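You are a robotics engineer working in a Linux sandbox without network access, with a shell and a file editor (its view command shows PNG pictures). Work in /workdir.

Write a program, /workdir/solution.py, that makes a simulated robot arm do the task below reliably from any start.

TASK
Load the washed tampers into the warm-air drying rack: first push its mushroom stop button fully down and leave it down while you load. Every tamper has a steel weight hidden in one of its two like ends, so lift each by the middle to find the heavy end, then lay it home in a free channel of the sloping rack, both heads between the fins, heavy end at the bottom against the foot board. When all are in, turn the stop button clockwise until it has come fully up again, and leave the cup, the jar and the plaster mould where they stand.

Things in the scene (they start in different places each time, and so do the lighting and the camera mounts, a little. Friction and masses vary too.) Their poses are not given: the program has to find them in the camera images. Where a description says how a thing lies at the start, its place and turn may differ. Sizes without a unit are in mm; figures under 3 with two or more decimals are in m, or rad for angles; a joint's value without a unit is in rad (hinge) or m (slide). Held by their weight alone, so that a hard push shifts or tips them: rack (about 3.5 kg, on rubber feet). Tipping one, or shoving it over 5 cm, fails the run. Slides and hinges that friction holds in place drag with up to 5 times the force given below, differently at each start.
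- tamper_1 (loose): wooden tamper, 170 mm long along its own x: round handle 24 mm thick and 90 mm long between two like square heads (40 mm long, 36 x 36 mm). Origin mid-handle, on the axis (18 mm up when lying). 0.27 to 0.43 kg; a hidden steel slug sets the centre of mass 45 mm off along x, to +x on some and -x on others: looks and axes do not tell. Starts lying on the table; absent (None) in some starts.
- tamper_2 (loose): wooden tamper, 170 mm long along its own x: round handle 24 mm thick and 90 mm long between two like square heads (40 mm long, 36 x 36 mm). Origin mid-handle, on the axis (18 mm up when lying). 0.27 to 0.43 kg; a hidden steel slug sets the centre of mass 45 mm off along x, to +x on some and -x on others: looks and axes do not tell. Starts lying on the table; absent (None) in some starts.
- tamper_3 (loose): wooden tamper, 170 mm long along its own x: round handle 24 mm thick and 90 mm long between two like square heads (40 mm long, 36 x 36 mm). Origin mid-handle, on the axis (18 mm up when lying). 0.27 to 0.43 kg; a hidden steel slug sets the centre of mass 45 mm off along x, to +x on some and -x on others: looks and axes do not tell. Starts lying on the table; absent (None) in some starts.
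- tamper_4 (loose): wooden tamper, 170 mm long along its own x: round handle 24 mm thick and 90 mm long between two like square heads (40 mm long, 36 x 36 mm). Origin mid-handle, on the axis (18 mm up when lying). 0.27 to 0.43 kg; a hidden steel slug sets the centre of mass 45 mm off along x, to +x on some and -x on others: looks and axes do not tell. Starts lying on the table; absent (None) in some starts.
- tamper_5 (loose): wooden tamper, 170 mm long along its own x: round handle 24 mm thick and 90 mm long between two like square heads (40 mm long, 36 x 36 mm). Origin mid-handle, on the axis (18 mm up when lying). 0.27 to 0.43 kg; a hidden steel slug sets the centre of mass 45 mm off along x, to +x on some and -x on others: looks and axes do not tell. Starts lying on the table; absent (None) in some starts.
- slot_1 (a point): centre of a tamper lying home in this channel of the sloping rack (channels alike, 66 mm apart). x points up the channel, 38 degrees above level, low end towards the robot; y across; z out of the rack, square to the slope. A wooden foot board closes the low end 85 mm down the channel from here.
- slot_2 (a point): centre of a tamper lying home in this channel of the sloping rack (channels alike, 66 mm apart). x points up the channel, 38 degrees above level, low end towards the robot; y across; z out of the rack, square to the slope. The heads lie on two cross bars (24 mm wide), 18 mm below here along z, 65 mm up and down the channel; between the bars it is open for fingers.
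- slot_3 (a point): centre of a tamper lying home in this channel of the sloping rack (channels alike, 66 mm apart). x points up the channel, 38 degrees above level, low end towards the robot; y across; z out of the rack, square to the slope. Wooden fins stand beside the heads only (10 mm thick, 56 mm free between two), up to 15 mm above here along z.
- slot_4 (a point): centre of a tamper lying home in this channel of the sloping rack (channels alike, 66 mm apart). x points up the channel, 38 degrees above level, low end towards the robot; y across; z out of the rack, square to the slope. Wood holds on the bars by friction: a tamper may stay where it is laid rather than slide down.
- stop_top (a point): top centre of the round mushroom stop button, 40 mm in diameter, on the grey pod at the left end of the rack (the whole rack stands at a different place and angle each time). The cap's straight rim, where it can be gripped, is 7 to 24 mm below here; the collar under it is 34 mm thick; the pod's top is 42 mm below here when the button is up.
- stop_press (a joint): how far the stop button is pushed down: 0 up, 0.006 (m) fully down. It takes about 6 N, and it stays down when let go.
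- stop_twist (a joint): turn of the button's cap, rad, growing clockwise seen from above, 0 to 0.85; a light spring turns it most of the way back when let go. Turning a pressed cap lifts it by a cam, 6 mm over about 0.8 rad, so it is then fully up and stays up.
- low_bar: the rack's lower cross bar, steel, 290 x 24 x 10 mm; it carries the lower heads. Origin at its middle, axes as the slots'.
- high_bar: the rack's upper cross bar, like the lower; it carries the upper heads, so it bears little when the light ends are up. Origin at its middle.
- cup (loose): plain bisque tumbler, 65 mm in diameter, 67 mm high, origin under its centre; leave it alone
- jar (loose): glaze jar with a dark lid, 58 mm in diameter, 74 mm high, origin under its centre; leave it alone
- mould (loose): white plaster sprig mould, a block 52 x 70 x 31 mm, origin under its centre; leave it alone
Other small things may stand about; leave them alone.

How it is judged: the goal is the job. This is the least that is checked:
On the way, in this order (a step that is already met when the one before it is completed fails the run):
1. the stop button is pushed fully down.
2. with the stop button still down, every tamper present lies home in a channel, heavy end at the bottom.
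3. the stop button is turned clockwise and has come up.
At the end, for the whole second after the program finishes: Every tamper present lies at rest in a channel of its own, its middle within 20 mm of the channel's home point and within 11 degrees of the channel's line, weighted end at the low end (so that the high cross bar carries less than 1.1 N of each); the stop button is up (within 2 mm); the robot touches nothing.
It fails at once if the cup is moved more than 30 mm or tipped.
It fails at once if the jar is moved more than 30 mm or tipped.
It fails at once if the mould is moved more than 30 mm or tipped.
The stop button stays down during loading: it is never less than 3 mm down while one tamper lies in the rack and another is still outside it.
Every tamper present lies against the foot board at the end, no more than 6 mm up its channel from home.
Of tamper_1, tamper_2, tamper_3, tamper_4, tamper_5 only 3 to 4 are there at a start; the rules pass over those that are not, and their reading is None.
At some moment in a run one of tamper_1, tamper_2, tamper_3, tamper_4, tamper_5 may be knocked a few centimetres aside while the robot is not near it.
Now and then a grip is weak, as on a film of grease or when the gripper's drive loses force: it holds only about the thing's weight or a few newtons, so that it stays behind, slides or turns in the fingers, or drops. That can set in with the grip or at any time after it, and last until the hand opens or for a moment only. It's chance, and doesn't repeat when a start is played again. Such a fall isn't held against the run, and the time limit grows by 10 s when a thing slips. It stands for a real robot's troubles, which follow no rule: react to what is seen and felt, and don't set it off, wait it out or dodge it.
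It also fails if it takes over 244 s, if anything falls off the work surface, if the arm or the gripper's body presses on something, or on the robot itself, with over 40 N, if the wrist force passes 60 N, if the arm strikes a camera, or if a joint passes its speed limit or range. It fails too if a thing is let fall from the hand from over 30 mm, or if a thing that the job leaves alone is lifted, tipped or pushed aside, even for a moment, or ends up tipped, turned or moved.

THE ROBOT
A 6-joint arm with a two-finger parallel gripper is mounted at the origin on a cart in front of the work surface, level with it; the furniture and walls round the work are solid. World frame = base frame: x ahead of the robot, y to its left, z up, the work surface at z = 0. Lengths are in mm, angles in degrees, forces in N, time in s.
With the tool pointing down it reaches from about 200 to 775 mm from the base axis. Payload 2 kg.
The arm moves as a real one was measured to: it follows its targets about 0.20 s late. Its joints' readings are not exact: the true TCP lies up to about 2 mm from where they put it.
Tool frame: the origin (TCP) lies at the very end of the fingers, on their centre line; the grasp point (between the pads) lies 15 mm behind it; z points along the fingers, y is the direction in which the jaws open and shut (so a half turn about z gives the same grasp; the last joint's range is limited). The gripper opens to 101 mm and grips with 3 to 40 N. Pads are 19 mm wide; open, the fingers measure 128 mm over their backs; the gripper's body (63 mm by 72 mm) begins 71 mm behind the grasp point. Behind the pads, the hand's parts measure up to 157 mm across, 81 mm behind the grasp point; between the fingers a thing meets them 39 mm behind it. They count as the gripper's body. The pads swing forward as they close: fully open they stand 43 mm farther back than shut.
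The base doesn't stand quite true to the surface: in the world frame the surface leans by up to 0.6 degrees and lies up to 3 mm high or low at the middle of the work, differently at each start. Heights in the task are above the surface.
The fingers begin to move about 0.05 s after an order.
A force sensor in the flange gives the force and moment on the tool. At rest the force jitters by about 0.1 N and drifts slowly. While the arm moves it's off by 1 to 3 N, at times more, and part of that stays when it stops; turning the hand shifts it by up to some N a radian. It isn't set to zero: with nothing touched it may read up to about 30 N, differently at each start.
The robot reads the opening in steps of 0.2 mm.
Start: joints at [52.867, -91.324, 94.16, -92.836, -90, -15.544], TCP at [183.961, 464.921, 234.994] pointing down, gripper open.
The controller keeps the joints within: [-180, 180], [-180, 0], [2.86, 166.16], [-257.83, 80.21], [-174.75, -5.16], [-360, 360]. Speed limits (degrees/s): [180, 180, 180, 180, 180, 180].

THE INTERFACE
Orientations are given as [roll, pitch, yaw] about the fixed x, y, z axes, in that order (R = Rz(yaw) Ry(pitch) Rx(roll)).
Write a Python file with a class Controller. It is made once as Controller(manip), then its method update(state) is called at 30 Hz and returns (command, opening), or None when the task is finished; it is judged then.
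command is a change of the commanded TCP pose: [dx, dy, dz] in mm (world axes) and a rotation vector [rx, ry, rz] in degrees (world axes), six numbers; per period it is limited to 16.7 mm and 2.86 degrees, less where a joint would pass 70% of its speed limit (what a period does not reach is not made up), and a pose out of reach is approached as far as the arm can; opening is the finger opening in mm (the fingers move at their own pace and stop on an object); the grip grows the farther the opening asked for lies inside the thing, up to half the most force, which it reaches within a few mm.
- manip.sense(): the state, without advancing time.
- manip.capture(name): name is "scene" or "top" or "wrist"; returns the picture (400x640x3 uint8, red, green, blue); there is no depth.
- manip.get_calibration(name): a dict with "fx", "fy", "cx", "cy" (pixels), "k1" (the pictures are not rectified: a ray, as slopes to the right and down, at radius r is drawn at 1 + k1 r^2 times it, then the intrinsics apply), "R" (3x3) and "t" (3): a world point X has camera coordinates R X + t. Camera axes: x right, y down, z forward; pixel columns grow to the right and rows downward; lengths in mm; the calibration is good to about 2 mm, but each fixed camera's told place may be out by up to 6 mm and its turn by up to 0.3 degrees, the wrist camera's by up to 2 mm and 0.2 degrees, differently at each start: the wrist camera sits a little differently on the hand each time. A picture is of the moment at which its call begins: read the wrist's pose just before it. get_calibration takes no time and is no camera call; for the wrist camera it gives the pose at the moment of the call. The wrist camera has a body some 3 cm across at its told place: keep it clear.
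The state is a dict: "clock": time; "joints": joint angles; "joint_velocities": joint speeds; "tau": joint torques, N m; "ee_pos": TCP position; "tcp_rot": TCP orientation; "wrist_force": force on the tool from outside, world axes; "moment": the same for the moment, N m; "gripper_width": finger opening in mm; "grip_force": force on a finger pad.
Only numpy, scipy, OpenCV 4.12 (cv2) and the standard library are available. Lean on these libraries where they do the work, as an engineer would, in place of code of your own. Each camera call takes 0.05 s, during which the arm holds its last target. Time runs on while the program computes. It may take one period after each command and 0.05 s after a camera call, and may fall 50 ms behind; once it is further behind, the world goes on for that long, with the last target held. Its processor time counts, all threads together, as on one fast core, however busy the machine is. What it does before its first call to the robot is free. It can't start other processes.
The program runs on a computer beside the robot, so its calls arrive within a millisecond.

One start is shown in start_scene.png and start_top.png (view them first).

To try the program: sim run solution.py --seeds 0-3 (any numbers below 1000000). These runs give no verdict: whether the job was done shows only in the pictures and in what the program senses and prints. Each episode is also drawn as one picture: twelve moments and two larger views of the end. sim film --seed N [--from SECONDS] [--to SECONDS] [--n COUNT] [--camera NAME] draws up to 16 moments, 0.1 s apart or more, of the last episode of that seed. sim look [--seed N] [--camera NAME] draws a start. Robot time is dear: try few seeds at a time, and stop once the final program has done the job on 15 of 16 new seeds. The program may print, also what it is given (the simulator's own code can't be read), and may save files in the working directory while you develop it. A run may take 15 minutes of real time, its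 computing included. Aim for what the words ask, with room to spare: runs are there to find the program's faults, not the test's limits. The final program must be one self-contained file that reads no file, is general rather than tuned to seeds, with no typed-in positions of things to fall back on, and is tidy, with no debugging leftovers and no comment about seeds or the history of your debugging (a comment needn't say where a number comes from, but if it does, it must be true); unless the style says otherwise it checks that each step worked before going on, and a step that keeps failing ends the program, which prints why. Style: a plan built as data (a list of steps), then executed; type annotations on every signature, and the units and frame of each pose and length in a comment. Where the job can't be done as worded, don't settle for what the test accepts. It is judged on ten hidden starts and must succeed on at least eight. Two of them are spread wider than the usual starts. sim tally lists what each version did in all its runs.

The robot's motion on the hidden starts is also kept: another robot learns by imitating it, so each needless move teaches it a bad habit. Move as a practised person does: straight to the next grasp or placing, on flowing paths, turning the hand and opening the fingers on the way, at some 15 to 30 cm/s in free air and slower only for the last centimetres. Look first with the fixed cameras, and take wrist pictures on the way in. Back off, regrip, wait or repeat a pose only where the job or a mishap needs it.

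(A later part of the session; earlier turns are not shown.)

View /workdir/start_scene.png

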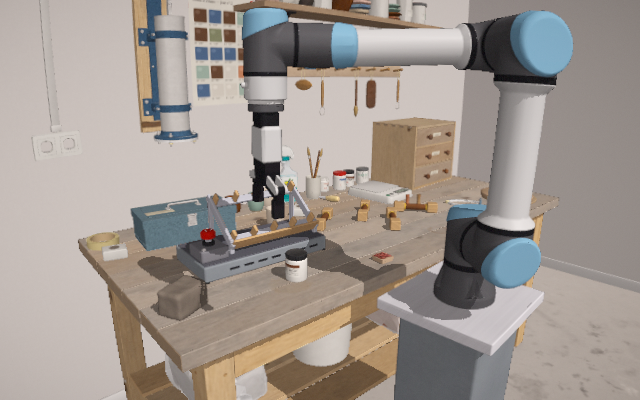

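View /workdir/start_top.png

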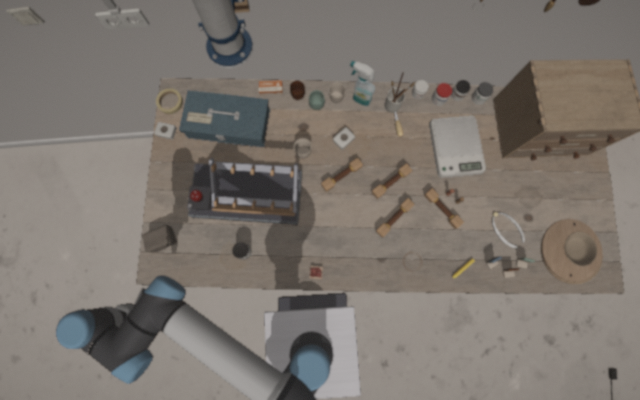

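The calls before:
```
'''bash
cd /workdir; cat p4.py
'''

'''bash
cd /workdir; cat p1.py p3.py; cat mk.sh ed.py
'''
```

```text

# ------------------------------------------------------------------------------------------ the job
# A grip is how a tamper sits in the hand: [slide along its own axis, shift across the jaws, depth of its
# axis behind the TCP (mm), heading, rise of the end on the camera's side (degrees)].

GRIP_DEPTH = 14.0                              # mm, a gripped handle's axis behind the TCP
HANDLE_OPENING, RACK_OPENING, CAP_OPENING = 42.0, 38.0, 56.0     # mm
ENOUGH_ROOM = 4.0                              # mm between the fingers and a neighbour
LOOK_HEIGHT = 125.0                            # mm above a grasp, where the wrist picture is taken
LIFT = 110.0                                   # mm, straight up before a tamper is carried sideways
HOVER = 50.0                                   # mm out of the rack, where a tamper starts straight in
RUN_IN = 7.0                                   # mm up the channel from home, where a tamper is lowered
HOME_SLACK = 3.0                               # mm up the channel that still counts as against the foot board
PASSING_SPEED = 160.0                          # mm/s where one path flows into the next


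def in_tool(grip: Array) -> Frame:
    """The tamper's frame in the tool frame."""
    axes = DOWN @ rod_frame(grip).axes
    return Frame(axes, axes[:, 0] * grip[0] + [0, grip[1], -grip[2]])


@dataclass
class Step:
    """One line of the plan: `action` is tried, up to `tries` times, until `done` holds."""
    name: str
    action: Callable[[], Motion]
    done: Callable[[], bool]
    tries: int


class Job:
    """What is known of the scene, and the actions the plan is made of."""

    def __init__(self, arm: Arm) -> None:
        self.arm = arm
        top = arm.look("top")
        rack = find_rack(top)
        if rack is None:
            raise StepFailed("the rack is not to be seen")
        self.rack = rack                               # pose of the slope frame, world
        self.seats: dict[float, Array] = {}            # channel: the middle of its tamper (mm, slope frame)
        self.lying = self.tampers_on_table(top)        # poses, world
        self.count = len(self.lying)
        if not 0 < self.count <= len(CHANNELS):
            raise StepFailed(f"{self.count} tampers seen for {len(CHANNELS)} channels")
        self.cleared: list[Array] = []                 # poses (world) that tampers were lifted from
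        self.lost_near: Optional[Array] = None         # mm, world: where to search for a tamper gone astray
        self.haunts = deque([rack[:3], np.mean(self.lying, axis=0)[:3]])   # mm, world: failing that, these
        self.held = np.zeros(5)                        # the grip on the tamper in the hand
        self.pad_force = 0.0                           # N, when the grip was last looked at
        self.top: Optional[View] = None                # a top picture taken while the hand was at rest
        self.cap_spot = np.zeros(3)                    # mm, world: the raised cap's top as first found
        self.cap_edge: Optional[float] = None          # mm, its lower edge then, in the scene picture
        self.pressed = self.released = False

    def plan(self) -> list[Step]:
        loads = [Step(f"load channel {CHANNELS.index(channel) + 1}", partial(self.load, channel),
                      partial(self.is_home, channel), 8) for channel in CHANNELS[-self.count:]]
        return [Step("press the stop button", self.press, lambda: self.pressed, 3),
                *loads,
                Step("turn the stop button up", self.release, lambda: self.released, 4)]

    # ---- seeing

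    def tampers_on_table(self, top: View) -> list[Array]:
        """Poses (world) of the tampers within the arm's reach, from the top picture."""
        poses = lying_tampers(top, np.array([500, 0, AXIS_HEIGHT + 4]), (330, 660))
        return [fit_outline([top], TAMPER, shifted(pose, -4 * Z_AXIS), (6, 6, 0, 5, 0), (8,))[0]
                for pose in poses if rack_distance(self.rack, pose[:3]) > 0]

    def is_home(self, channel: float) -> bool:
        return channel in self.seats and bool(self.seats[channel][0] < HOME_SLACK)

    def seated(self) -> list[Array]:
        """Poses (world) of the tampers in the channels."""
        return [np.append(rod_frame(self.rack).to_parent(seat), self.rack[3:]) for seat in self.seats.values()]

    def check_seats(self, views: Sequence[View]) -> list[float]:
        """Measure the tampers in the rack anew, as one may have been knocked; gives the channels found empty."""
        self.refit_rack(views[0], [])
        empty = []
        for channel in self.seats:
            seats = (find_seat(view, rod_frame(self.rack), channel) for view in views)
            seat = next((seat for seat in seats if seat is not None), None)
            if seat is None:
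                empty.append(channel)
            else:
                self.seats[channel] = seat
        return empty

    def refit_rack(self, view: View, in_front: Sequence[Frame]) -> None:
        """Refine the rack's pose from a wrist picture in which tampers (world frames) hide part of it."""
        slope = rod_frame(self.rack)
        frames = [*in_front, *map(rod_frame, self.seated())]
        hiding = [Part(slope.to_local(frame.to_parent(part.points)), traced=False)
                  for frame in frames for part in TAMPER[:3]]
        rack, share = fit_outline([view], RACK_WOOD + hiding, self.rack, (3, 3, 2, 0.5, 0), (7, 3))
        if share > 0.3:
            self.rack = rack

    def cap_lower_edge(self) -> Optional[float]:
        """How far (mm) below `cap_spot` the cap's red ends in a new scene picture; None if it is hidden."""
        view = self.arm.look("scene")
        across = np.cross(self.cap_spot - view.eye, Z_AXIS)
        aside, below = np.meshgrid(np.arange(-40, 40, 1.0), np.arange(-20, 60, 1.0))
        grid = self.cap_spot + aside[..., None] * across / np.linalg.norm(across) - below[..., None] * Z_AXIS
        red = np.clip((view.sample(view.project(grid))[..., RED] - 0.35) / 0.5, 0, 1)
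        if red.sum() < 750:                            # mm^2
            return None
        row = int(np.average(np.arange(len(red)), weights=red.sum(1)))
        middle = np.abs(aside[0] - np.average(aside, weights=red)) < 13
        return float(below[row, 0] + red[row:, middle].sum(0).mean())

    def cap_depth(self) -> Optional[float]:
        """How far (mm) the cap stands below its raised height; None if the scene camera cannot tell."""
        edge = self.cap_lower_edge()
        return None if edge is None or self.cap_edge is None else edge - self.cap_edge

    def holds_handle(self) -> bool:
        return bool(17 < self.arm.state["gripper_width"] < 33)

    def measure_grip(self, view: View, guesses: Sequence[Array]) -> tuple[Array, float]:
        """The grip that best fits a wrist picture, and the share of the outline that confirms it."""
        tool, best = self.arm.tool(), (guesses[0], 0.0)
        for guess in guesses:
            fit = fit_outline([view], TAMPER, guess, (4, 2, 2, 0, 12), (8, 4, 2), lambda grip: tool @ in_tool(grip))
            best = max(best, fit, key=lambda pair: pair[1])
            if best[1] > 0.7:
                break
        return best

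    def grip_kept(self, view: View, heavy: int) -> bool:
        """Note how the tamper now sits in the hand; tell whether it can be laid in the rack like that."""
        guesses = [self.held - [0, 0, 0, 0, heavy * sag] for sag in (0, 14, 28, 42)]
        grip, share = self.measure_grip(view, guesses)
        if share < 0.6 and not self.grip_disturbed():  # a poor view, but the pads have felt nothing
            return True
        self.held, self.pad_force = grip, self.arm.state["grip_force"]
        return share > 0.35 and abs(self.held[0]) < 15 and -8 < -heavy * self.held[4] < 48

    def grip_disturbed(self) -> bool:
        """Whether the pads have felt the tamper move since it was last looked at, or have lost it."""
        return not self.holds_handle() or abs(self.arm.state["grip_force"] - self.pad_force) > 0.35

    # ---- moving about

    def travel(self, goal: Array, arrive: Array = Z_AXIS, load: Optional[Array] = None,
               end_speed: float = PASSING_SPEED, until: Callable[[], bool] = lambda: False) -> Motion:
        """Go to the hand pose `goal` on the lowest arc that clears the rack, coming in against `arrive`.

        `load` holds points (mm, tool frame) of a carried tamper.
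        """
        arm = self.arm
        if np.linalg.norm(goal[:3] - arm.pose[:3]) < 25 and np.linalg.norm(goal[3:] - arm.pose[3:]) < 20:
            return (yield from arm.move(goal, end_speed=min(end_speed, 50), until=until))
        points = hand_points(max(arm.opening, 24.0))
        if load is not None:
            points = np.vstack([points, load])
        speed = np.linalg.norm(arm.velocity)
        leave = arm.velocity / speed if speed > 30 else Z_AXIS
        for out, back in sorted(itertools.product((0, 40, 80, 130, 190, 270), repeat=2), key=sum):
            controls = [shifted(arm.pose, leave * 40 + out * Z_AXIS), shifted(goal, arrive * 40 + back * Z_AXIS), goal]
            path = spline([arm.pose, *controls], 40)
            swept = points @ tool_axes(path).transpose(0, 2, 1) + path[:, None, :3]
            gaps = rack_distance(self.rack, swept).min(1)
            from_ends = np.linalg.norm(path[:, None, :3] - path[[0, -1], :3], axis=2)
            if np.all(gaps > np.minimum(22, (gaps[[0, -1]] - 2 + 0.15 * from_ends).min(1))):
                break
        return (yield from arm.move(*controls, end_speed=end_speed, until=until))

    def brake(self) -> Motion:
        """Run the commanded motion out smoothly."""
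        velocity = self.arm.velocity
        for share in (0.8, 0.6, 0.4, 0.2, 0.0):
            yield self.arm.command(shifted(self.arm.pose, velocity * share * PERIOD))

    # ---- the stop button

    def press(self) -> Motion:
        """Push the cap down with the shut fingers until it bottoms; find the rack exactly on the way in."""
        arm = self.arm
        arm.opening = 0.0
        above = np.array([*level(self.rack).to_parent(BUTTON + 80 * Z_AXIS), self.rack[3] + 25, 0, 0])
        side = arm.pose[:3] - above[:3]
        yield from arm.move(shifted(above, 0.2 * side + 40 * Z_AXIS), above, end_speed=90)
        rack, share = fit_outline([arm.look("wrist")], RACK, self.rack, (10, 10, 4, 3, 0), (18, 8, 4, 2))
        if share < 0.3:
            raise StepFailed("the wrist camera does not find the rack")
        self.rack = rack
        cap = np.append(level(rack).to_parent(BUTTON), above[3:])
        yield from arm.move(shifted(cap, 50 * Z_AXIS), shifted(cap, 35 * Z_AXIS), end_speed=90)
        if self.cap_edge is None:
            self.cap_spot = cap[:3]
            self.cap_edge = self.cap_lower_edge()
        yield from arm.move(shifted(cap, 4 * Z_AXIS), end_speed=FEELING_SPEED)
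        rest, bottomed = arm.wrench(5), False
        touch, drag = None, 0.0                        # world z (mm) of first contact; force (N) while it slides
        while arm.pose[2] > cap[2] - 22 and not bottomed:
            yield arm.command(shifted(arm.pose, -Z_AXIS * FEELING_SPEED * PERIOD))
            force, height = (arm.wrench(1) - rest)[2], arm.state["ee_pos"][2]
            if touch is None and force > 3:
                touch = height
            if touch is None or touch - height < BUTTON_TRAVEL - 1:
                drag = force
            bottomed = force > min(drag + 5, 34)
        yield from arm.take_back_lead(-Z_AXIS, 0)
        self.top = arm.look("top")
        yield from arm.move(shifted(cap, 40 * Z_AXIS), end_speed=PASSING_SPEED)
        depth = self.cap_depth()
        if not bottomed or (depth is not None and depth < 4):
            yield from self.brake()
            raise StepFailed("the button did not go fully down")
        self.pressed = True

    def release(self) -> Motion:
        """Grip the cap's rim and turn it clockwise to its end stop, giving way as the cam lifts it."""
        arm = self.arm
        arm.opening = CAP_OPENING
        yaw = unwound(self.rack[3] + 115, arm.pose[3], 180)             # keeps the fingers off the side rail
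        cap = np.array([*level(self.rack).to_parent(BUTTON - BUTTON_TRAVEL * Z_AXIS), yaw, 0, 0])
        yield from self.travel(shifted(cap, 35 * Z_AXIS), end_speed=90)
        seen, share = fit_outline([arm.look("wrist")], [CAP], cap * [1, 1, 1, 0, 0, 0], (5, 5, 0, 0, 0, 0))
        if share > 0.4:
            cap[:2] = seen[:2]
        reached = yield from arm.come_in(shifted(cap, 10 * Z_AXIS), shifted(cap, -24 * Z_AXIS))
        stopped = reached and (yield from self.twist())
        yield from arm.let_go(CAP_OPENING)
        yield from arm.move(shifted(arm.pose, 70 * Z_AXIS))
        yield from arm.hold(0.1)
        depth = self.cap_depth()
        self.released = reached and (stopped if depth is None else depth < (1.8 if stopped else 1.0))
        if not self.released:
            raise StepFailed("the button has not come up")

    def twist(self) -> Motion:
        """Grip the cap and turn it, drawing it gently upward; tells whether the end stop was felt."""
        arm = self.arm
        rest = yield from arm.grip()
        start, axes = arm.pose, arm.tool().axes
        step, stop_ticks = 0.0, 0                      # degrees a period; periods spent at the end stop
        while stop_ticks < 8 and start[3] - arm.pose[3] < 75:
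            angle = start[3] - arm.pose[3]
            if stop_ticks or (angle > 45 and (arm.wrench(2) - rest)[5] > 450):          # N mm
                stop_ticks += 1
            step = 0.0 if stop_ticks else min(step + 0.4, 1.6)
            push = arm.wrench(2)[:3] - arm.tool().axes @ axes.T @ rest[:3]              # N, world
            give = 0.012 * (push + (16 if stop_ticks else 8) * Z_AXIS)                  # mm
            cam = step * BUTTON_TRAVEL / 46 if angle < 60 else 0.0                      # mm
            yield arm.command(arm.pose + np.r_[give + cam * Z_AXIS, -step, 0, 0])
        return stop_ticks > 0

    # ---- the tampers

    def load(self, channel: float) -> Motion:
        """Fetch a tamper from the table, weigh its ends and lay it home in `channel`."""
        if self.lost_near is not None:
            yield from self.search()
        if channel not in self.seats:
            heavy = yield from self.pick(self.next_tamper())
            yield from self.carry(channel, heavy)
            yield from self.lay(channel, heavy)
        elif not self.is_home(channel):
            yield from self.push_home(channel)

    def note_lying(self, seen: list[Array]) -> None:
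        """Take in the poses (world) of tampers just seen on the table; keep the others that must be hidden."""
        hidden = [pose for pose in self.lying if all(apart(pose, other) > 40 for other in seen)]
        self.lying = seen + hidden[:max(0, self.count - len(self.seats) - len(seen))]

    def next_tamper(self) -> Array:
< truncated lines 272-316 >
...top_speed=200)):
            yield from arm.move(shifted(grasp, LOOK_HEIGHT * back))
            self.lost_near = grasp[:3]
            raise StepFailed("the fingers met something on the way in")
        rest = yield from arm.grip()
        if not self.holds_handle():
            yield from arm.let_go(opening)
            yield from arm.move(shifted(grasp, LOOK_HEIGHT * back))
            self.lost_near = grasp[:3]
            raise StepFailed("the fingers did not close on a handle")
        return rest

    def pick(self, tamper: Array) -> Motion:
        """Lift a tamper (pose, world) by the middle; gives +1 if the heavy end is on the camera's side, else -1."""
        arm = self.arm
        arm.opening = HANDLE_OPENING
        yield from self.travel(shifted(self.grasp_for(tamper)[0], LOOK_HEIGHT * Z_AXIS))
        view = arm.look("wrist")
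        expected = tamper
        self.lying = [pose for pose in self.lying if pose is not expected]
        nearby = lying_tampers(view, expected[:3], (80, 80))
        tamper = fit_lying(view, min(nearby, key=partial(apart, expected), default=expected))
        if tamper is None:
            self.lost_near = expected[:3]
            raise StepFailed("the tamper is not lying where it was seen")
        if apart(tamper, expected) < 18:               # the top camera is out by as much for the neighbours
            self.lying = [shifted(pose, tamper[:3] - expected[:3]) for pose in self.lying]
        grasp, opening, plain = self.grasp_for(tamper, view)
        if not plain and self.cleared:
            yield from self.brake()
            yield from self.move_to_clear_place(tamper, view)
            raise StepFailed("the tamper had to be moved clear first")
        rest = yield from self.seize(grasp, opening)
        self.cleared.append(tamper)
        yield from arm.move(shifted(grasp, LIFT * Z_AXIS), end_speed=PASSING_SPEED, top_speed=200)

        moment = (np.median(list(arm.wrenches)[-9:], axis=0) - rest)[3:] @ arm.tool().axes[:, 1]   # N mm
        heavy = -1 if moment > 0 else 1
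        self.held = np.array([(tamper[:3] - grasp[:3]) @ arm.tool().axes[:, 0], 0, GRIP_DEPTH, 0, -heavy * 4.0])
        self.pad_force = np.inf
        if self.holds_handle() and self.grip_kept(arm.look("wrist"), heavy) and abs(moment) > 50:
            return heavy
        yield from self.recover(heavy)
        raise StepFailed("the tamper slipped as it was lifted")

    def in_channel(self, channel: float, heavy: int, up: float, out: float) -> Array:
        """The hand pose that holds the tamper `up` the channel and `out` of the rack (mm) from home."""
        tamper = rod_frame(self.rack) @ Frame(turn(Z_AXIS, 90 + 90 * heavy), np.array([up, channel, out]))
        return hand_pose(tamper @ in_tool(self.held).inverse(), self.arm.pose[3])

    def carry(self, channel: float, heavy: int) -> Motion:
        """Bring the tamper over its channel, heavy end down the slope, and look at both once more."""
        arm = self.arm
        for _ in range(5):
            goal = self.in_channel(channel, heavy, RUN_IN, HOVER)
            load = np.vstack([in_tool(self.held - [0, 0, 0, 0, heavy * sag]).to_parent(TAMPER_CORNERS)
                              for sag in (0, 10)])     # with room for it to sag further
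            felt = deque([False] * 4, maxlen=4)        # let it settle for a few periods before looking

            def shifted_or_lost() -> bool:
                felt.append(self.grip_disturbed())
                return all(felt) or not self.holds_handle()

            yield from self.travel(goal, rod_frame(self.rack).axes[:, 2], load, 100, shifted_or_lost)
            view = arm.look("wrist")
            if not (self.holds_handle() and self.grip_kept(view, heavy)):
                break
            if np.linalg.norm(goal[:3] - arm.pose[:3]) < 25:
                self.refit_rack(view, [arm.tool() @ in_tool(self.held)])
                return
        yield from self.recover(heavy)
        raise StepFailed("the tamper slipped on the way")

    def lay(self, channel: float, heavy: int) -> Motion:
        """Lower the tamper on to the bars, slide it against the foot board, let go and check it."""
        arm = self.arm
        lowered = yield from arm.come_in(*(self.in_channel(channel, heavy, RUN_IN, out) for out in (30, 3)),
                                         end_speed=FEELING_SPEED, until=lambda: not self.holds_handle())
        if not lowered and self.holds_handle():
            yield from self.recover(heavy)
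            raise StepFailed("the tamper met something on the way into its channel")
        up, _, out = rod_frame(self.rack).axes.T
        rest = arm.wrench(6)
        for direction, distance, ease in ((-out, 14, 0.8), (-up, 20, -0.3)):
            if self.holds_handle():
                yield from arm.feel(direction, distance, 6, rest, ease)
        self.seats[channel] = channel * Y_AXIS
        yield from self.leave_channel(channel)

    def leave_channel(self, channel: float) -> Motion:
        """Let go, draw the hand out of the rack and check all its tampers on the way."""
        arm = self.arm
        arm.opening = RACK_OPENING
        yield from arm.hold(2 * PERIOD)
        top = arm.look("top")
        yield from arm.hold(2 * PERIOD)
        yield from arm.move(shifted(arm.pose, 55 * rod_frame(self.rack).axes[:, 2]), end_speed=PASSING_SPEED)
        if self.check_seats([arm.look("wrist")]):
            self.seats[channel] = np.array([HOME_SLACK, channel, 0])    # open until the search has settled it
            self.lost_near = self.rack[:3]
            raise StepFailed("a tamper does not lie properly in its channel")
        if not self.is_home(channel):
            raise StepFailed("the tamper is short of the foot board")
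        self.top = top

    # ---- mishaps

    def push_home(self, channel: float) -> Motion:
        """Grip a tamper that lies too high in its channel and slide it down against the foot board."""
        arm = self.arm
        up, _, out = rod_frame(self.rack).axes.T
        heavy = -1 if abs(wrap(arm.pose[3] - self.rack[3])) < 90 else 1
        self.held = np.array([0, 0, 10.0, 0, 0])
        offset = self.seats[channel][0]
        across = channel + np.clip(self.seats[channel][1] - channel, -5, 5)
        arm.opening = RACK_OPENING
        yield from self.travel(self.in_channel(across, heavy, offset, 90), out)
        yield from self.seize(self.in_channel(across, heavy, offset, 0), RACK_OPENING)
        yield from arm.move(*(self.in_channel(channel, heavy, x, 1.5) for x in (offset, min(offset, RUN_IN))),
                            top_speed=60)
        yield from arm.hold(0.15)
        yield from arm.feel(-up, 20, 6, arm.wrench(3), -0.3)
        self.top = None
        yield from self.leave_channel(channel)

    def recover(self, heavy: int) -> Motion:
        """After a slip: put the tamper back on the table if it still hangs in the fingers."""
        yield from self.brake()
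        if self.holds_handle():
            guesses = [np.array([heavy * slide, 0, GRIP_DEPTH - 4, 0, -heavy * sag])
                       for slide in (0.0, 14.0, 28.0) for sag in (10.0, 25.0, 40.0, 55.0, 70.0)]
            grip, share = self.measure_grip(self.arm.look("wrist"), guesses)
            self.held = grip if share > 0.35 else guesses[-1]
            yield from self.set_down()
        else:
            yield from self.look_for_fallen()

    def look_for_fallen(self) -> Motion:
        """See whether a dropped tamper has come to lie flat below the hand; if not, call for a search."""
        arm = self.arm
        arm.opening = HANDLE_OPENING
        yield from arm.hold(0.5)
        place, view = arm.tool().origin, arm.look("wrist")
        self.haunts.appendleft(place)
        poses = [fit_lying(view, pose) for pose in lying_tampers(view, np.append(place[:2], AXIS_HEIGHT), (200, 200))]
        self.note_lying([pose for pose in poses if pose is not None])
        solids = [rod_frame(pose).to_parent(TAMPER_SOLID) for pose in self.lying]
        leaning = (any(rack_distance(self.rack, solid).min() < 3 for solid in solids)
                   or any(cdist(*pair).min() < 3 for pair in itertools.combinations(solids, 2)))
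        if leaning or len(self.lying) + len(self.seats) < self.count:
            self.lost_near = place

    def clear_place(self) -> Array:
        """The pose (world), of those that tampers were lifted from, that is near and has room round it."""
        def merit(place: Array) -> float:
            corners = rod_frame(place).to_parent(TAMPER_CORNERS)
            gaps = [cdist(corners, rod_frame(pose).to_parent(TAMPER_CORNERS)).min() - 10 for pose in self.lying]
            room = min(rack_distance(self.rack, corners).min(), 30, *gaps)
            return room - 0.05 * np.linalg.norm(place[:2] - self.arm.pose[:2])

        return max(self.cleared, key=merit)

    def set_down(self) -> Motion:
        """Lay the held tamper on a clear place: its low end first, then pivoting it level in the fingers."""
        arm = self.arm
        place = self.clear_place()
        slide, depth, rise = self.held[[0, 2, 4]]
        yaw = unwound(place[3], arm.pose[3], 180)
        way = turn(Z_AXIS, yaw)[:, 0] * (-1 if rise > 0 else 1)         # world, towards the low end
        lever = 85 + (-slide if rise > 0 else slide)                    # mm from the fingers to that end

        def hand(sag: float, clear: float) -> Array:
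            """The hand pose with the tamper hanging `sag` degrees, its low end `clear` mm above the table."""
            cos, sin = np.cos(np.radians(sag)), np.sin(np.radians(sag))
            height = lever * sin + AXIS_HEIGHT * (cos - 1) - depth + clear
            return np.array([*(place[:3] + way * (85 - lever * cos + AXIS_HEIGHT * sin) + height * Z_AXIS), yaw, 0, 0])

        def dropped() -> bool:
            return not self.holds_handle()

        sag = abs(rise)
        if np.linalg.norm(arm.pose[:2] - place[:2]) > 40 or arm.pose[2] < place[2] + 60:
            yield from self.travel(hand(sag, 70), load=in_tool(self.held).to_parent(TAMPER_CORNERS), until=dropped)
        if not dropped():
            yield from arm.move(hand(sag, 30), hand(sag, 12), end_speed=45, until=dropped)
        rest = arm.wrench(6)
        if not dropped():
            yield from arm.come_in(hand(sag, 0), hand(sag / 2, 0), hand(0, 6), end_speed=FEELING_SPEED,
                                   top_speed=45, until=dropped)
        fell = dropped()
        if fell:
            yield from self.brake()
        else:
            yield from arm.feel(-Z_AXIS, arm.pose[2] - place[2] + AXIS_HEIGHT + 3, 9, rest, 0)
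            self.lying.append(place)
        yield from arm.let_go(HANDLE_OPENING)
        if arm.pose[2] < LOOK_HEIGHT:
            yield from arm.move(shifted(arm.pose, (LOOK_HEIGHT - arm.pose[2]) * Z_AXIS))
        if fell:
            yield from self.look_for_fallen()

    def move_to_clear_place(self, tamper: Array, view: Optional[View] = None) -> Motion:
        """Take up a tamper (pose, world) that lies awkwardly and put it where another was lifted from."""
        arm = self.arm
        grasp, opening, _ = self.grasp_for(tamper, view)
        back = -tool_axes(grasp)[:, 2]
        arm.opening = opening
        yield from self.travel(shifted(grasp, LOOK_HEIGHT * back), back)
        yield from self.seize(grasp, opening)
        yield from arm.move(shifted(grasp, 40 * back), shifted(grasp, 40 * back + 90 * Z_AXIS), top_speed=120)
        self.lying = [pose for pose in self.lying if apart(pose, tamper) > 25]
        yield from arm.move(arm.pose * [1, 1, 1, 1, 0, 0])
        yield from arm.hold(0.2)
        guesses = [np.array([slide, 0, 10, 0, rise]) for slide in (0.0, 20.0, -20.0) for rise in range(-60, 61, 15)]
        self.held = self.measure_grip(arm.look("wrist"), guesses)[0]
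        yield from self.set_down()

    def search(self) -> Motion:
        """Look from two sides for a tamper gone astray; if it does not lie flat on the table, move it there."""
        arm = self.arm
        arm.opening = 70.0
        centre, self.lost_near, self.top = self.lost_near, None, None
        by_rack = rack_distance(self.rack, np.append(centre[:2], 60)) < 90
        yaw = arm.pose[3]
        if by_rack:
            centre = 0.6 * self.rack[:3] + 0.4 * centre
            yaw = unwound(self.rack[3] + 180, yaw)     # camera downhill, so that it faces the slope
        ahead, aside, _ = turn(Z_AXIS, yaw).T
        views: list[View] = []
        for side in sorted((-50, 50), key=lambda side: side * aside @ (centre - arm.pose[:3])):
            goal = shifted(np.array([*centre[:2], 300 if by_rack else 200, yaw, 0, 0]), side * aside - 20 * ahead)
            goal[:2] *= min(1.0, 720 / np.linalg.norm(goal[:2]))
            yield from (arm.move(goal) if views else self.travel(goal, end_speed=0))
            views.append(arm.look("wrist"))
        yield from arm.hold(0.2)
        empty = self.check_seats(views) if by_rack else []
        found = loose_tampers(views, centre)
        for channel, seated in zip(self.seats, self.seated()):
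            if channel in empty and any(apart(pose, seated) < 15 for pose in found):
                empty.remove(channel)
            if channel not in empty:
                found = [pose for pose in found if all(apart(pose, seated, view) > 22 for view in views)]
        astray = [pose for pose in found if not lies_flat(pose)]
        for channel, pose in list(zip(self.seats, self.seated())):
            if channel in empty and (not astray or apart(pose, astray[0]) < 40):
                del self.seats[channel]
        self.note_lying([pose for pose in found if lies_flat(pose)])
        if astray and self.cleared:
            self.lost_near = centre if empty or len(astray) > 1 else None
            yield from self.move_to_clear_place(astray[0])
            raise StepFailed("a tamper had to be brought back to the table")


class Controller:
    """Makes the plan from the first picture and works through it, one command a period."""

    def __init__(self, manip: Any) -> None:
        self.arm = Arm(manip)
        self.motion = self.run()

    def update(self, state: dict[str, Any]) -> Optional[Command]:
        self.arm.sense(state)
        return next(self.motion, None)

    def run(self) -> Motion:
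        try:
            plan = Job(self.arm).plan()
        except StepFailed as failure:
            print(f"stopped before moving: {failure}")
            return
        while step := next((step for step in plan if not step.done()), None):
            if step.tries == 0:
                print(f"stopped: '{step.name}' keeps failing")
                return
            step.tries -= 1
            try:
                yield from step.action()
            except StepFailed as failure:
                print(f"{self.arm.state['clock']:.1f} s, {step.name}: {failure}")
        print("all tampers are loaded and the stop button is up")
```

```text
"""Load the tampers into the drying rack, heavy end down, with the stop button held down meanwhile.

Units: mm, degrees, N, s; moments in N mm.  Frames:
  world   the robot's base: x ahead, y left, z up
  tool    origin at the shut finger tips, z along the fingers, y across the jaws, camera on the +x side
  slope   origin midway between the four home points, x up the channels, y to the left, z out of the rack
  tamper  origin mid-handle, x along the handle
The pose of a tamper or of the rack's slope frame is [x, y, z (mm), heading, rise (degrees)], see rod_frame.
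"""
from __future__ import annotations

import itertools
from collections import deque
from dataclasses import dataclass
from functools import partial
from typing import Any, Callable, Generator, Optional, Sequence

import cv2
import numpy as np
from scipy.interpolate import BSpline
from scipy.optimize import least_squares
from scipy.spatial.distance import cdist
from scipy.spatial.transform import Rotation

cv2.setNumThreads(1)

Array = np.ndarray
Command = tuple[Array, float]                  # (pose change: mm and degrees, world axes; opening, mm)
Motion = Generator[Command, None, Any]
X_AXIS, Y_AXIS, Z_AXIS = np.eye(3)


# ------------------------------------------------------------------------------------------ geometry

def turn(axis: Array, angle: float) -> Array:
    """Rotation matrix for `angle` degrees about the unit vector `axis`."""
    return cv2.Rodrigues(np.radians(angle) * np.asarray(axis, float))[0]


def wrap(angle: float, period: float = 360.0) -> float:
    """The angle (degrees) brought within half a period of zero."""
    return (angle + period / 2) % period - period / 2


@dataclass
class Frame:
    """A rigid pose: its axes (columns) and its origin (mm), both in the parent frame."""
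    axes: Array
    origin: Array

    def to_parent(self, points: Any) -> Array:
        return np.asarray(points, float) @ self.axes.T + self.origin

    def to_local(self, points: Any) -> Array:
        return (np.asarray(points, float) - self.origin) @ self.axes

    def __matmul__(self, child: Frame) -> Frame:
        return Frame(self.axes @ child.axes, self.to_parent(child.origin))

    def inverse(self) -> Frame:
        return Frame(self.axes.T, -self.origin @ self.axes)


def rod_frame(pose: Array) -> Frame:
    """Frame of a pose [x, y, z (mm), heading of its x axis, rise of its x axis (degrees)]."""
    return Frame(turn(Z_AXIS, pose[3]) @ turn(Y_AXIS, -pose[4]), pose[:3])


def box(centre: Sequence[float], size: Sequence[float], radius: float) -> Array:
    """Corner points of a box with rounded edges; all lengths in mm."""
    signs = np.array(list(itertools.product((-1, 1), repeat=3)))
    bulges = np.vstack([np.eye(3), (1 - np.eye(3)) / np.sqrt(2)]) * radius
    return (signs[:, None] * (np.array(size) / 2 - radius + bulges)).reshape(-1, 3) + centre


def lattice(centre: Sequence[float], size: Sequence[float]) -> Array:
    """Points at most 10 mm apart that fill a box; all lengths in mm."""
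    lines = [np.linspace(c - s / 2, c + s / 2, 2 + int(s // 10)) for c, s in zip(centre, size)]
    return np.array(list(itertools.product(*lines)))


def lathe(rings: Sequence[tuple[float, float]]) -> Array:
    """Points of a solid turned about z, from its (radius, z) rings in mm."""
    angles = np.linspace(0, 2 * np.pi, 24, endpoint=False)
    return np.vstack([np.c_[r * np.cos(angles), r * np.sin(angles), np.full(24, z)] for r, z in rings])


# ------------------------------------------------------------------------------------------ vision

WOOD, RED, BRIGHT = 0, 1, 2                    # feature channels: log(G/B), log(R/G), log(G)
DARKEST = 2.8                                  # below this log(G) a pixel is blanked out or tells nothing


@dataclass
class Part:
    """A convex piece of a thing: its points (mm, the thing's frame) and the channel it stands out in."""
    points: Array
    channel: int = WOOD
    traced: bool = True                        # False: it only hides the outlines of other parts


class View:
    """One picture with its calibration.  The colour ratios it is read in do not change in shadow."""

    def __init__(self, picture: Array, calibration: dict[str, Any]) -> None:
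        self.rotation, self.shift = calibration["R"], calibration["t"]      # world to camera, mm
        self.eye = -self.rotation.T @ self.shift                            # mm, world
        self.focal = np.array([calibration["fx"], calibration["fy"]])
        self.centre = np.array([calibration["cx"], calibration["cy"]])
        self.k1 = calibration["k1"]
        red, green, blue = cv2.split(cv2.log(cv2.GaussianBlur(picture.astype(np.float32), (0, 0), 0.7) + 6))
        self.features = cv2.merge([green - blue, red - green, green])

    def project(self, points: Array) -> Array:
        """Pixels of world points (mm)."""
        seen = points @ self.rotation.T + self.shift
        slopes = np.clip(seen[..., :2] / np.maximum(seen[..., 2:], 1.0), -1.5, 1.5)
        return slopes * (1 + self.k1 * (slopes ** 2).sum(-1, keepdims=True)) * self.focal + self.centre

    def back_project(self, pixel: Array, height: float) -> Array:
        """The world point (mm) at world z = `height` that is drawn at `pixel`."""
        slopes = drawn = (pixel - self.centre) / self.focal
        for _ in range(6):
            slopes = drawn / (1 + self.k1 * slopes @ slopes)
        ray = np.append(slopes, 1.0) @ self.rotation
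        return self.eye + ray * (height - self.eye[2]) / ray[2]

    def sample(self, pixels: Array) -> Array:
        """Features at an n x m grid of pixels; zero outside the picture."""
        return cv2.remap(self.features, pixels.astype(np.float32), None, cv2.INTER_LINEAR)


@dataclass
class Edges:
    """Outline points of a model (mm, its own frame) with the picture edges (pixels) found for them."""
    view: View
    points: Array
    normals: Array
    found: Array
    sought: int

    def misses(self, frame: Frame) -> Array:
        return ((self.view.project(frame.to_parent(self.points)) - self.found) * self.normals).sum(1)


def find_edges(view: View, parts: Sequence[Part], frame: Frame, reach: float) -> Edges:
    """Search up to `reach` mm across the model's outline for the place where its colour ends."""
    drawn = [view.project(frame.to_parent(part.points)).astype(np.float32) for part in parts]
    hulls = [cv2.convexHull(pixels, returnPoints=False)[:, 0] for pixels in drawn]
    cover = np.zeros(view.features.shape[:2], np.uint8)
    rows = []
    for part, pixels, hull in zip(parts, drawn, hulls):
        cv2.fillConvexPoly(cover, np.round(pixels[hull]).astype(np.int32), 1)
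        if part.traced:
            ring = np.append(hull, hull[0])
            sides = np.diff(pixels[ring], axis=0)
            lengths = np.linalg.norm(sides, axis=1) + 1e-6
            ends = np.cumsum(lengths)
            along = np.linspace(0, ends[-1], int(np.clip(ends[-1] / 3, 8, 48)), endpoint=False)
            side = np.searchsorted(ends, along)
            back = ((ends[side] - along) / lengths[side])[:, None]
            points = part.points[ring[side]] * back + part.points[ring[side + 1]] * (1 - back)
            normals = sides[side][:, ::-1] * [1, -1] / lengths[side, None]
            rows.append(np.c_[points, normals, np.full(len(side), part.channel)])
    table = np.vstack(rows)
    pixels = view.project(frame.to_parent(table[:, :3]))
    beside = (pixels + 2.5 * table[:, 3:5]).astype(np.float32)[None]
    free = cv2.remap(cover, beside, None, cv2.INTER_NEAREST, borderValue=1)[0] == 0
    free &= view.sample(beside)[0, :, BRIGHT] > DARKEST
    points, normals, channels, pixels = table[free, :3], table[free, 3:5], table[free, 5].astype(int), pixels[free]
    if not len(points):
        return Edges(view, points, normals, pixels, 0)

    span = max(2.0, reach * view.focal[0] / np.linalg.norm(frame.origin - view.eye))
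    steps = np.arange(-np.ceil(span) - 2, np.ceil(span) + 2.1, 0.5)
    strips = view.sample(pixels[:, None] + steps[:, None] * normals[:, None])
    index = np.arange(len(points))
    profile = strips[index, :, channels]
    drop = profile[:, :-6] - profile[:, 6:]
    known = strips[..., BRIGHT] > DARKEST
    drop = drop * (known[:, :-6] & known[:, 6:])
    offsets = steps[3:-3]
    best = np.argmax(drop[:, 1:-1] * (1 - 0.4 * (offsets[1:-1] / offsets[-1]) ** 2), axis=1) + 1
    before, peak, after = (drop[index, best + k] for k in (-1, 0, 1))
    offset = offsets[best] + 0.25 * np.clip((after - before) / np.maximum(2 * peak - before - after, 1e-6), -2, 2)
    good = (peak > 0.05) & (peak >= np.maximum(before, after))
    return Edges(view, points[good], normals[good], (pixels + offset[:, None] * normals)[good], len(points))


def fit_outline(views: Sequence[View], parts: Sequence[Part], guess: Array, spread: Sequence[float],
                reaches: Sequence[float] = (8, 4, 2),
                frame_of: Callable[[Array], Frame] = rod_frame) -> tuple[Array, float]:
    """Refine a pose against pictures; also give the share of the outline that was confirmed.

    `spread` is how far each number of `guess` may be out (0 keeps it); `reaches` are search widths in mm.
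    """
    scale = np.diag(np.asarray(spread, float))[np.nonzero(spread)]
    change = np.zeros(len(scale) + 1)          # the last number stands for the outline's swelling by blur
    share = 0.0
    for reach in reaches:
        edges = [find_edges(view, parts, frame_of(guess + change[:-1] @ scale), reach) for view in views]

        def misses(x: Array) -> Array:
            frame = frame_of(guess + x[:-1] @ scale)
            return np.concatenate([e.misses(frame) + 0.2 * x[-1] for e in edges])

        for _ in range(2):
            weights = 0.5 / np.hypot(1, misses(change) / (0.3 * reach))
            change = least_squares(lambda x: np.append(weights * misses(x), x), change, method="lm", max_nfev=2).x
        share = float((np.abs(misses(change)) < 1.5).sum() / max(sum(e.sought for e in edges), 20))
    return guess + change[:-1] @ scale, share


# ------------------------------------------------------------------------------------------ the arm
# A hand pose is [x, y, z of the TCP (mm), yaw, lean about x, lean about y (degrees)] in the world frame.
# The yaw is not wrapped, so that it also tells how far the last joint is wound.

PERIOD = 1 / 30                                # s
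SPEED, TURN_SPEED, JOINT_SPEED = 280.0, 80.0, 100.0     # mm/s, degrees/s, degrees/s
FEELING_SPEED = 13.0                           # mm/s
ACCELERATION = 650.0                           # mm/s^2
WRIST_BEHIND, WRIST_ASIDE = 330.0, 133.0       # mm: wrist centre behind the TCP, and beside the arm's plane
DOWN = np.diag([1.0, -1.0, -1.0])


def tool_axes(poses: Array) -> Array:
    """World axes of the tool for one hand pose or for many."""
    lean = Rotation.from_rotvec(poses[..., 4:] @ np.eye(2, 3), degrees=True)
    return (lean * Rotation.from_rotvec(poses[..., 3:4] * Z_AXIS, degrees=True)).as_matrix() @ DOWN


def unwound(yaw: float, near: float, period: float = 360.0) -> float:
    """The equivalent of `yaw` that is nearest to `near` and within the last joint's range; all in degrees."""
    yaw = near + wrap(yaw - near, period)
    return yaw - np.copysign(period, yaw) if abs(yaw) > 290 else yaw


def hand_pose(tool: Frame, near_yaw: float) -> Array:
    """The hand pose of a tool frame (world), wound as near as can be to `near_yaw` degrees."""
    lean = Rotation.align_vectors([tool.axes[:, 2]], [-Z_AXIS])[0]
    ahead = lean.inv().apply(tool.axes[:, 0])
    yaw = unwound(np.degrees(np.arctan2(ahead[1], ahead[0])), near_yaw)
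    return np.array([*tool.origin, yaw, *lean.as_rotvec(degrees=True)[:2]])


def shifted(pose: Array, shift: Array) -> Array:
    """A pose moved by `shift` (mm, world)."""
    return np.append(pose[:3] + shift, pose[3:])


def hand_parts(opening: float) -> list[Array]:
    """Convex pieces of the fingers and the gripper's body (mm, tool frame) at an opening in mm."""
    half = opening / 2
    tip = np.sqrt(55 ** 2 - (half + 3.3) ** 2) - 55
    finger = [(x, half + y, tip + z) for x in (-9.5, 9.5) for y, z in ((0, 0), (13.5, 0), (0, -30), (15, -25))]
    link = [(x, y, z) for x in (-15, 15)
            for y, z in ((half + 3, tip - 28), (half + 29, tip - 44), (half + 30, tip - 62), (5, -90), (34, -110))]
    sides = [np.array(piece) * [1, side, 1] for piece in (finger, link) for side in (-1, 1)]
    return [*sides, box((0, 0, -125), (38, 68, 70), 1)[::6]]


def hand_points(opening: float) -> Array:
    """Points (mm, tool frame) that stand for the whole hand, with its camera, in clearance checks."""
    return np.vstack([*hand_parts(opening), box((0, 0, -125), (63, 72, 78), 1)[::6],
                      box((89, 0, -174), (40, 40, 40), 1)[::6]])


def finger_room(tool: Frame, opening: float, obstacles: Array) -> float:
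    """Least gap (mm) between world points and the hand as it comes in along its fingers to `tool`."""
    x, y, z = tool.to_local(obstacles).T
    out = np.abs(y) - opening / 2
    gaps = [np.max([np.abs(x) - 9.5, -out, out - 13.5, z + 2], axis=0),              # fingers
            np.max([np.abs(x) - 15, out - 30, z + 27, 0.8 * out + 0.6 * z + 4.5], axis=0),   # their links
            np.max([np.abs(x) - 32, np.abs(y) - 45, z + 80], axis=0),                # body
            np.max([np.abs(x - 89) - 20, np.abs(y) - 20, z + 155], axis=0)]          # camera
    return float(np.min(gaps, initial=np.inf))


def spline(controls: Sequence[Array], count: int) -> Array:
    """Hand poses along a curve that rounds off the corners of the polygon `controls`."""
    degree = min(2, len(controls) - 1)
    knots = np.r_[np.zeros(degree), np.linspace(0, 1, len(controls) - degree + 1), np.ones(degree)]
    return BSpline(knots, np.array(controls), degree)(np.linspace(0, 1, count))


def timed(path: Array, start_speed: float, end_speed: float, top_speed: float) -> Array:
    """Resample a dense path of hand poses to one pose a period, within the speed limits (mm/s)."""
    wrist = path[:, :3] - WRIST_BEHIND * tool_axes(path)[:, :, 2]
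    reach = np.maximum(np.hypot(wrist[:, 0], wrist[:, 1]), WRIST_ASIDE + 10)
    base = np.diff(np.degrees(np.arctan2(wrist[:, 1], wrist[:, 0]) - np.arcsin(WRIST_ASIDE / reach)))
    moves = np.diff(path, axis=0)
    efforts = np.c_[np.linalg.norm(moves[:, :3], axis=1),
                    np.linalg.norm(np.diff(wrist, axis=0), axis=1) * 0.8,
                    np.linalg.norm(moves[:, 3:] * [1, 1.5, 1.5], axis=1) * SPEED / TURN_SPEED,
                    np.maximum(np.abs(base), np.abs(base - moves[:, 3])) * SPEED / JOINT_SPEED]
    lengths = np.linalg.norm(efforts, 8, axis=1) + 1e-6
    bends = np.linalg.norm(np.diff(moves[:, :3] / lengths[:, None], axis=0), axis=1) / lengths[1:]
    limits = np.r_[start_speed, np.minimum(top_speed, np.sqrt(1.5 * ACCELERATION / (bends + 1e-9))), end_speed]
    gains = 2 * ACCELERATION * np.r_[0, np.cumsum(lengths)]
    speeding = np.minimum.accumulate(limits ** 2 - gains) + gains
    braking = np.minimum.accumulate((limits ** 2 + 0.7 * gains)[::-1])[::-1] - 0.7 * gains
    speeds = np.sqrt(np.maximum(np.minimum(speeding, braking), 1e-6))
    times = np.r_[0, np.cumsum(2 * lengths / (speeds[:-1] + speeds[1:]))]
    ticks = np.linspace(0, times[-1], int(np.ceil(times[-1] / PERIOD)) + 1)[1:]
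    return np.column_stack([np.interp(ticks, times, column) for column in path.T])


class StepFailed(Exception):
    """A step did not work; the message says why."""


class Arm:
    """Keeps the commanded hand pose and makes motions, which yield one command a period."""

    def __init__(self, manip: Any) -> None:
        self.manip = manip
        self.state = manip.sense()
        self.pose = hand_pose(self.tool(), 0.0)
        self.velocity = np.zeros(3)                                  # mm/s, world, as commanded
        self.opening = float(self.state["gripper_width"])            # mm, as commanded
        self.wrenches: deque[Array] = deque(maxlen=30)               # N and N mm, world axes

    def sense(self, state: dict[str, Any]) -> None:
        self.state = state
        self.wrenches.append(np.append(state["wrist_force"], 1000 * np.asarray(state["moment"])))

    def tool(self) -> Frame:
        """The tool frame (world) as the joints read it."""
        axes = Rotation.from_euler("xyz", self.state["tcp_rot"], degrees=True).as_matrix()
        return Frame(axes, np.array(self.state["ee_pos"], float))

    def wrench(self, periods: int) -> Array:
        """Force and moment on the tool, averaged over the last few periods."""
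        return np.mean(list(self.wrenches)[-periods:], axis=0)

    def look(self, camera: str) -> View:
        """Take a picture; in a wrist picture the hand is blanked out."""
        self.state = self.manip.sense()
        calibration = self.manip.get_calibration(camera)
        view = View(self.manip.capture(camera), calibration)
        if camera == "wrist":
            for piece in hand_parts(self.state["gripper_width"]):
                outline = cv2.convexHull(np.round(view.project(self.tool().to_parent(piece))).astype(np.int32))
                cv2.fillConvexPoly(view.features, outline, (0, 0, 0))
                cv2.polylines(view.features, [outline], True, (0, 0, 0), 5)
        return view

    def command(self, pose: Array) -> Command:
        rotation = Rotation.from_matrix(tool_axes(pose) @ tool_axes(self.pose).T).as_rotvec(degrees=True)
        shift = pose[:3] - self.pose[:3]
        self.pose, self.velocity = pose, shift / PERIOD
        return np.append(shift, rotation), self.opening

    def hold(self, seconds: float) -> Motion:
        for _ in range(round(seconds / PERIOD)):
            yield self.command(self.pose)

    def move(self, *controls: Array, end_speed: float = 0.0, top_speed: float = SPEED,
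             until: Callable[[], bool] = lambda: False) -> Motion:
        """Flow along the hand poses `controls` to the last (speeds in mm/s); False if `until` cut it short."""
        path = spline([self.pose, *controls], 150)
        for pose in timed(path, float(np.linalg.norm(self.velocity)), end_speed, top_speed):
            yield self.command(pose)
            if until():
                return False
        return True

    def take_back_lead(self, direction: Array, extra: float) -> Motion:
        """Put the command where the hand has got to along `direction` (world), less `extra` mm."""
        lead = (self.pose[:3] - self.state["ee_pos"]) @ direction + extra
        for _ in range(parts := int(np.ceil(abs(lead) / 15))):
            yield self.command(shifted(self.pose, -direction * lead / parts))
        self.velocity = np.zeros(3)

    def feel(self, direction: Array, distance: float, force: float, rest: Array, ease: float) -> Motion:
        """Creep up to `distance` mm along `direction` (world) until `force` N more than `rest` resists.

        Then ease back by `ease` mm.  Tells whether anything was met.
        """
        for _ in range(round(distance / (FEELING_SPEED * PERIOD))):
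            if (rest - self.wrench(1))[:3] @ direction > force:
                yield from self.take_back_lead(direction, ease)
                return True
            yield self.command(shifted(self.pose, direction * FEELING_SPEED * PERIOD))
        return False

    def come_in(self, *controls: Array, end_speed: float = 0.0, top_speed: float = SPEED,
                until: Callable[[], bool] = lambda: False) -> Motion:
        """Like move, but back out at once if the hand runs into something."""
        direction = controls[-1][:3] - self.pose[:3]
        direction /= np.linalg.norm(direction)
        rest = self.wrench(3)

        def blocked() -> bool:
            return bool((rest - self.wrench(1))[:3] @ direction > 14) or until()

        if (yield from self.move(*controls, end_speed=end_speed, top_speed=top_speed, until=blocked)):
            return True
        yield from self.take_back_lead(direction, 8)
        return False

    def grip(self) -> Motion:
        """Shut the fingers as the hand comes to rest; gives the wrench just before they touch."""
        yield from self.hold(4 * PERIOD)
        self.opening = 0.0
        yield from self.hold(3 * PERIOD)
        rest = self.wrench(6)
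        for _ in range(20):
            width = self.state["gripper_width"]
            yield self.command(self.pose)
            if width - self.state["gripper_width"] < 0.5 or self.state["grip_force"] > 12:
                break
        return rest

    def let_go(self, opening: float) -> Motion:
        self.opening = opening
        yield from self.hold(5 * PERIOD)

cat p1.py p2.py p3.py p4.py > solution.py; cat solution.py dbg.py $1 > x.py
def sub(f,*pairs):
    s=open(f).read()
    for a,b in zip(pairs[::2],pairs[1::2]):
        assert s.count(a)==1,(s.count(a),a)
        s=s.replace(a,b)
    open(f,'w').write(s)
def between(f,a,b,new):
    s=open(f).read();i=s.index(a);j=s.index(b,i);open(f,'w').write(s[:i]+new+s[j:])
```

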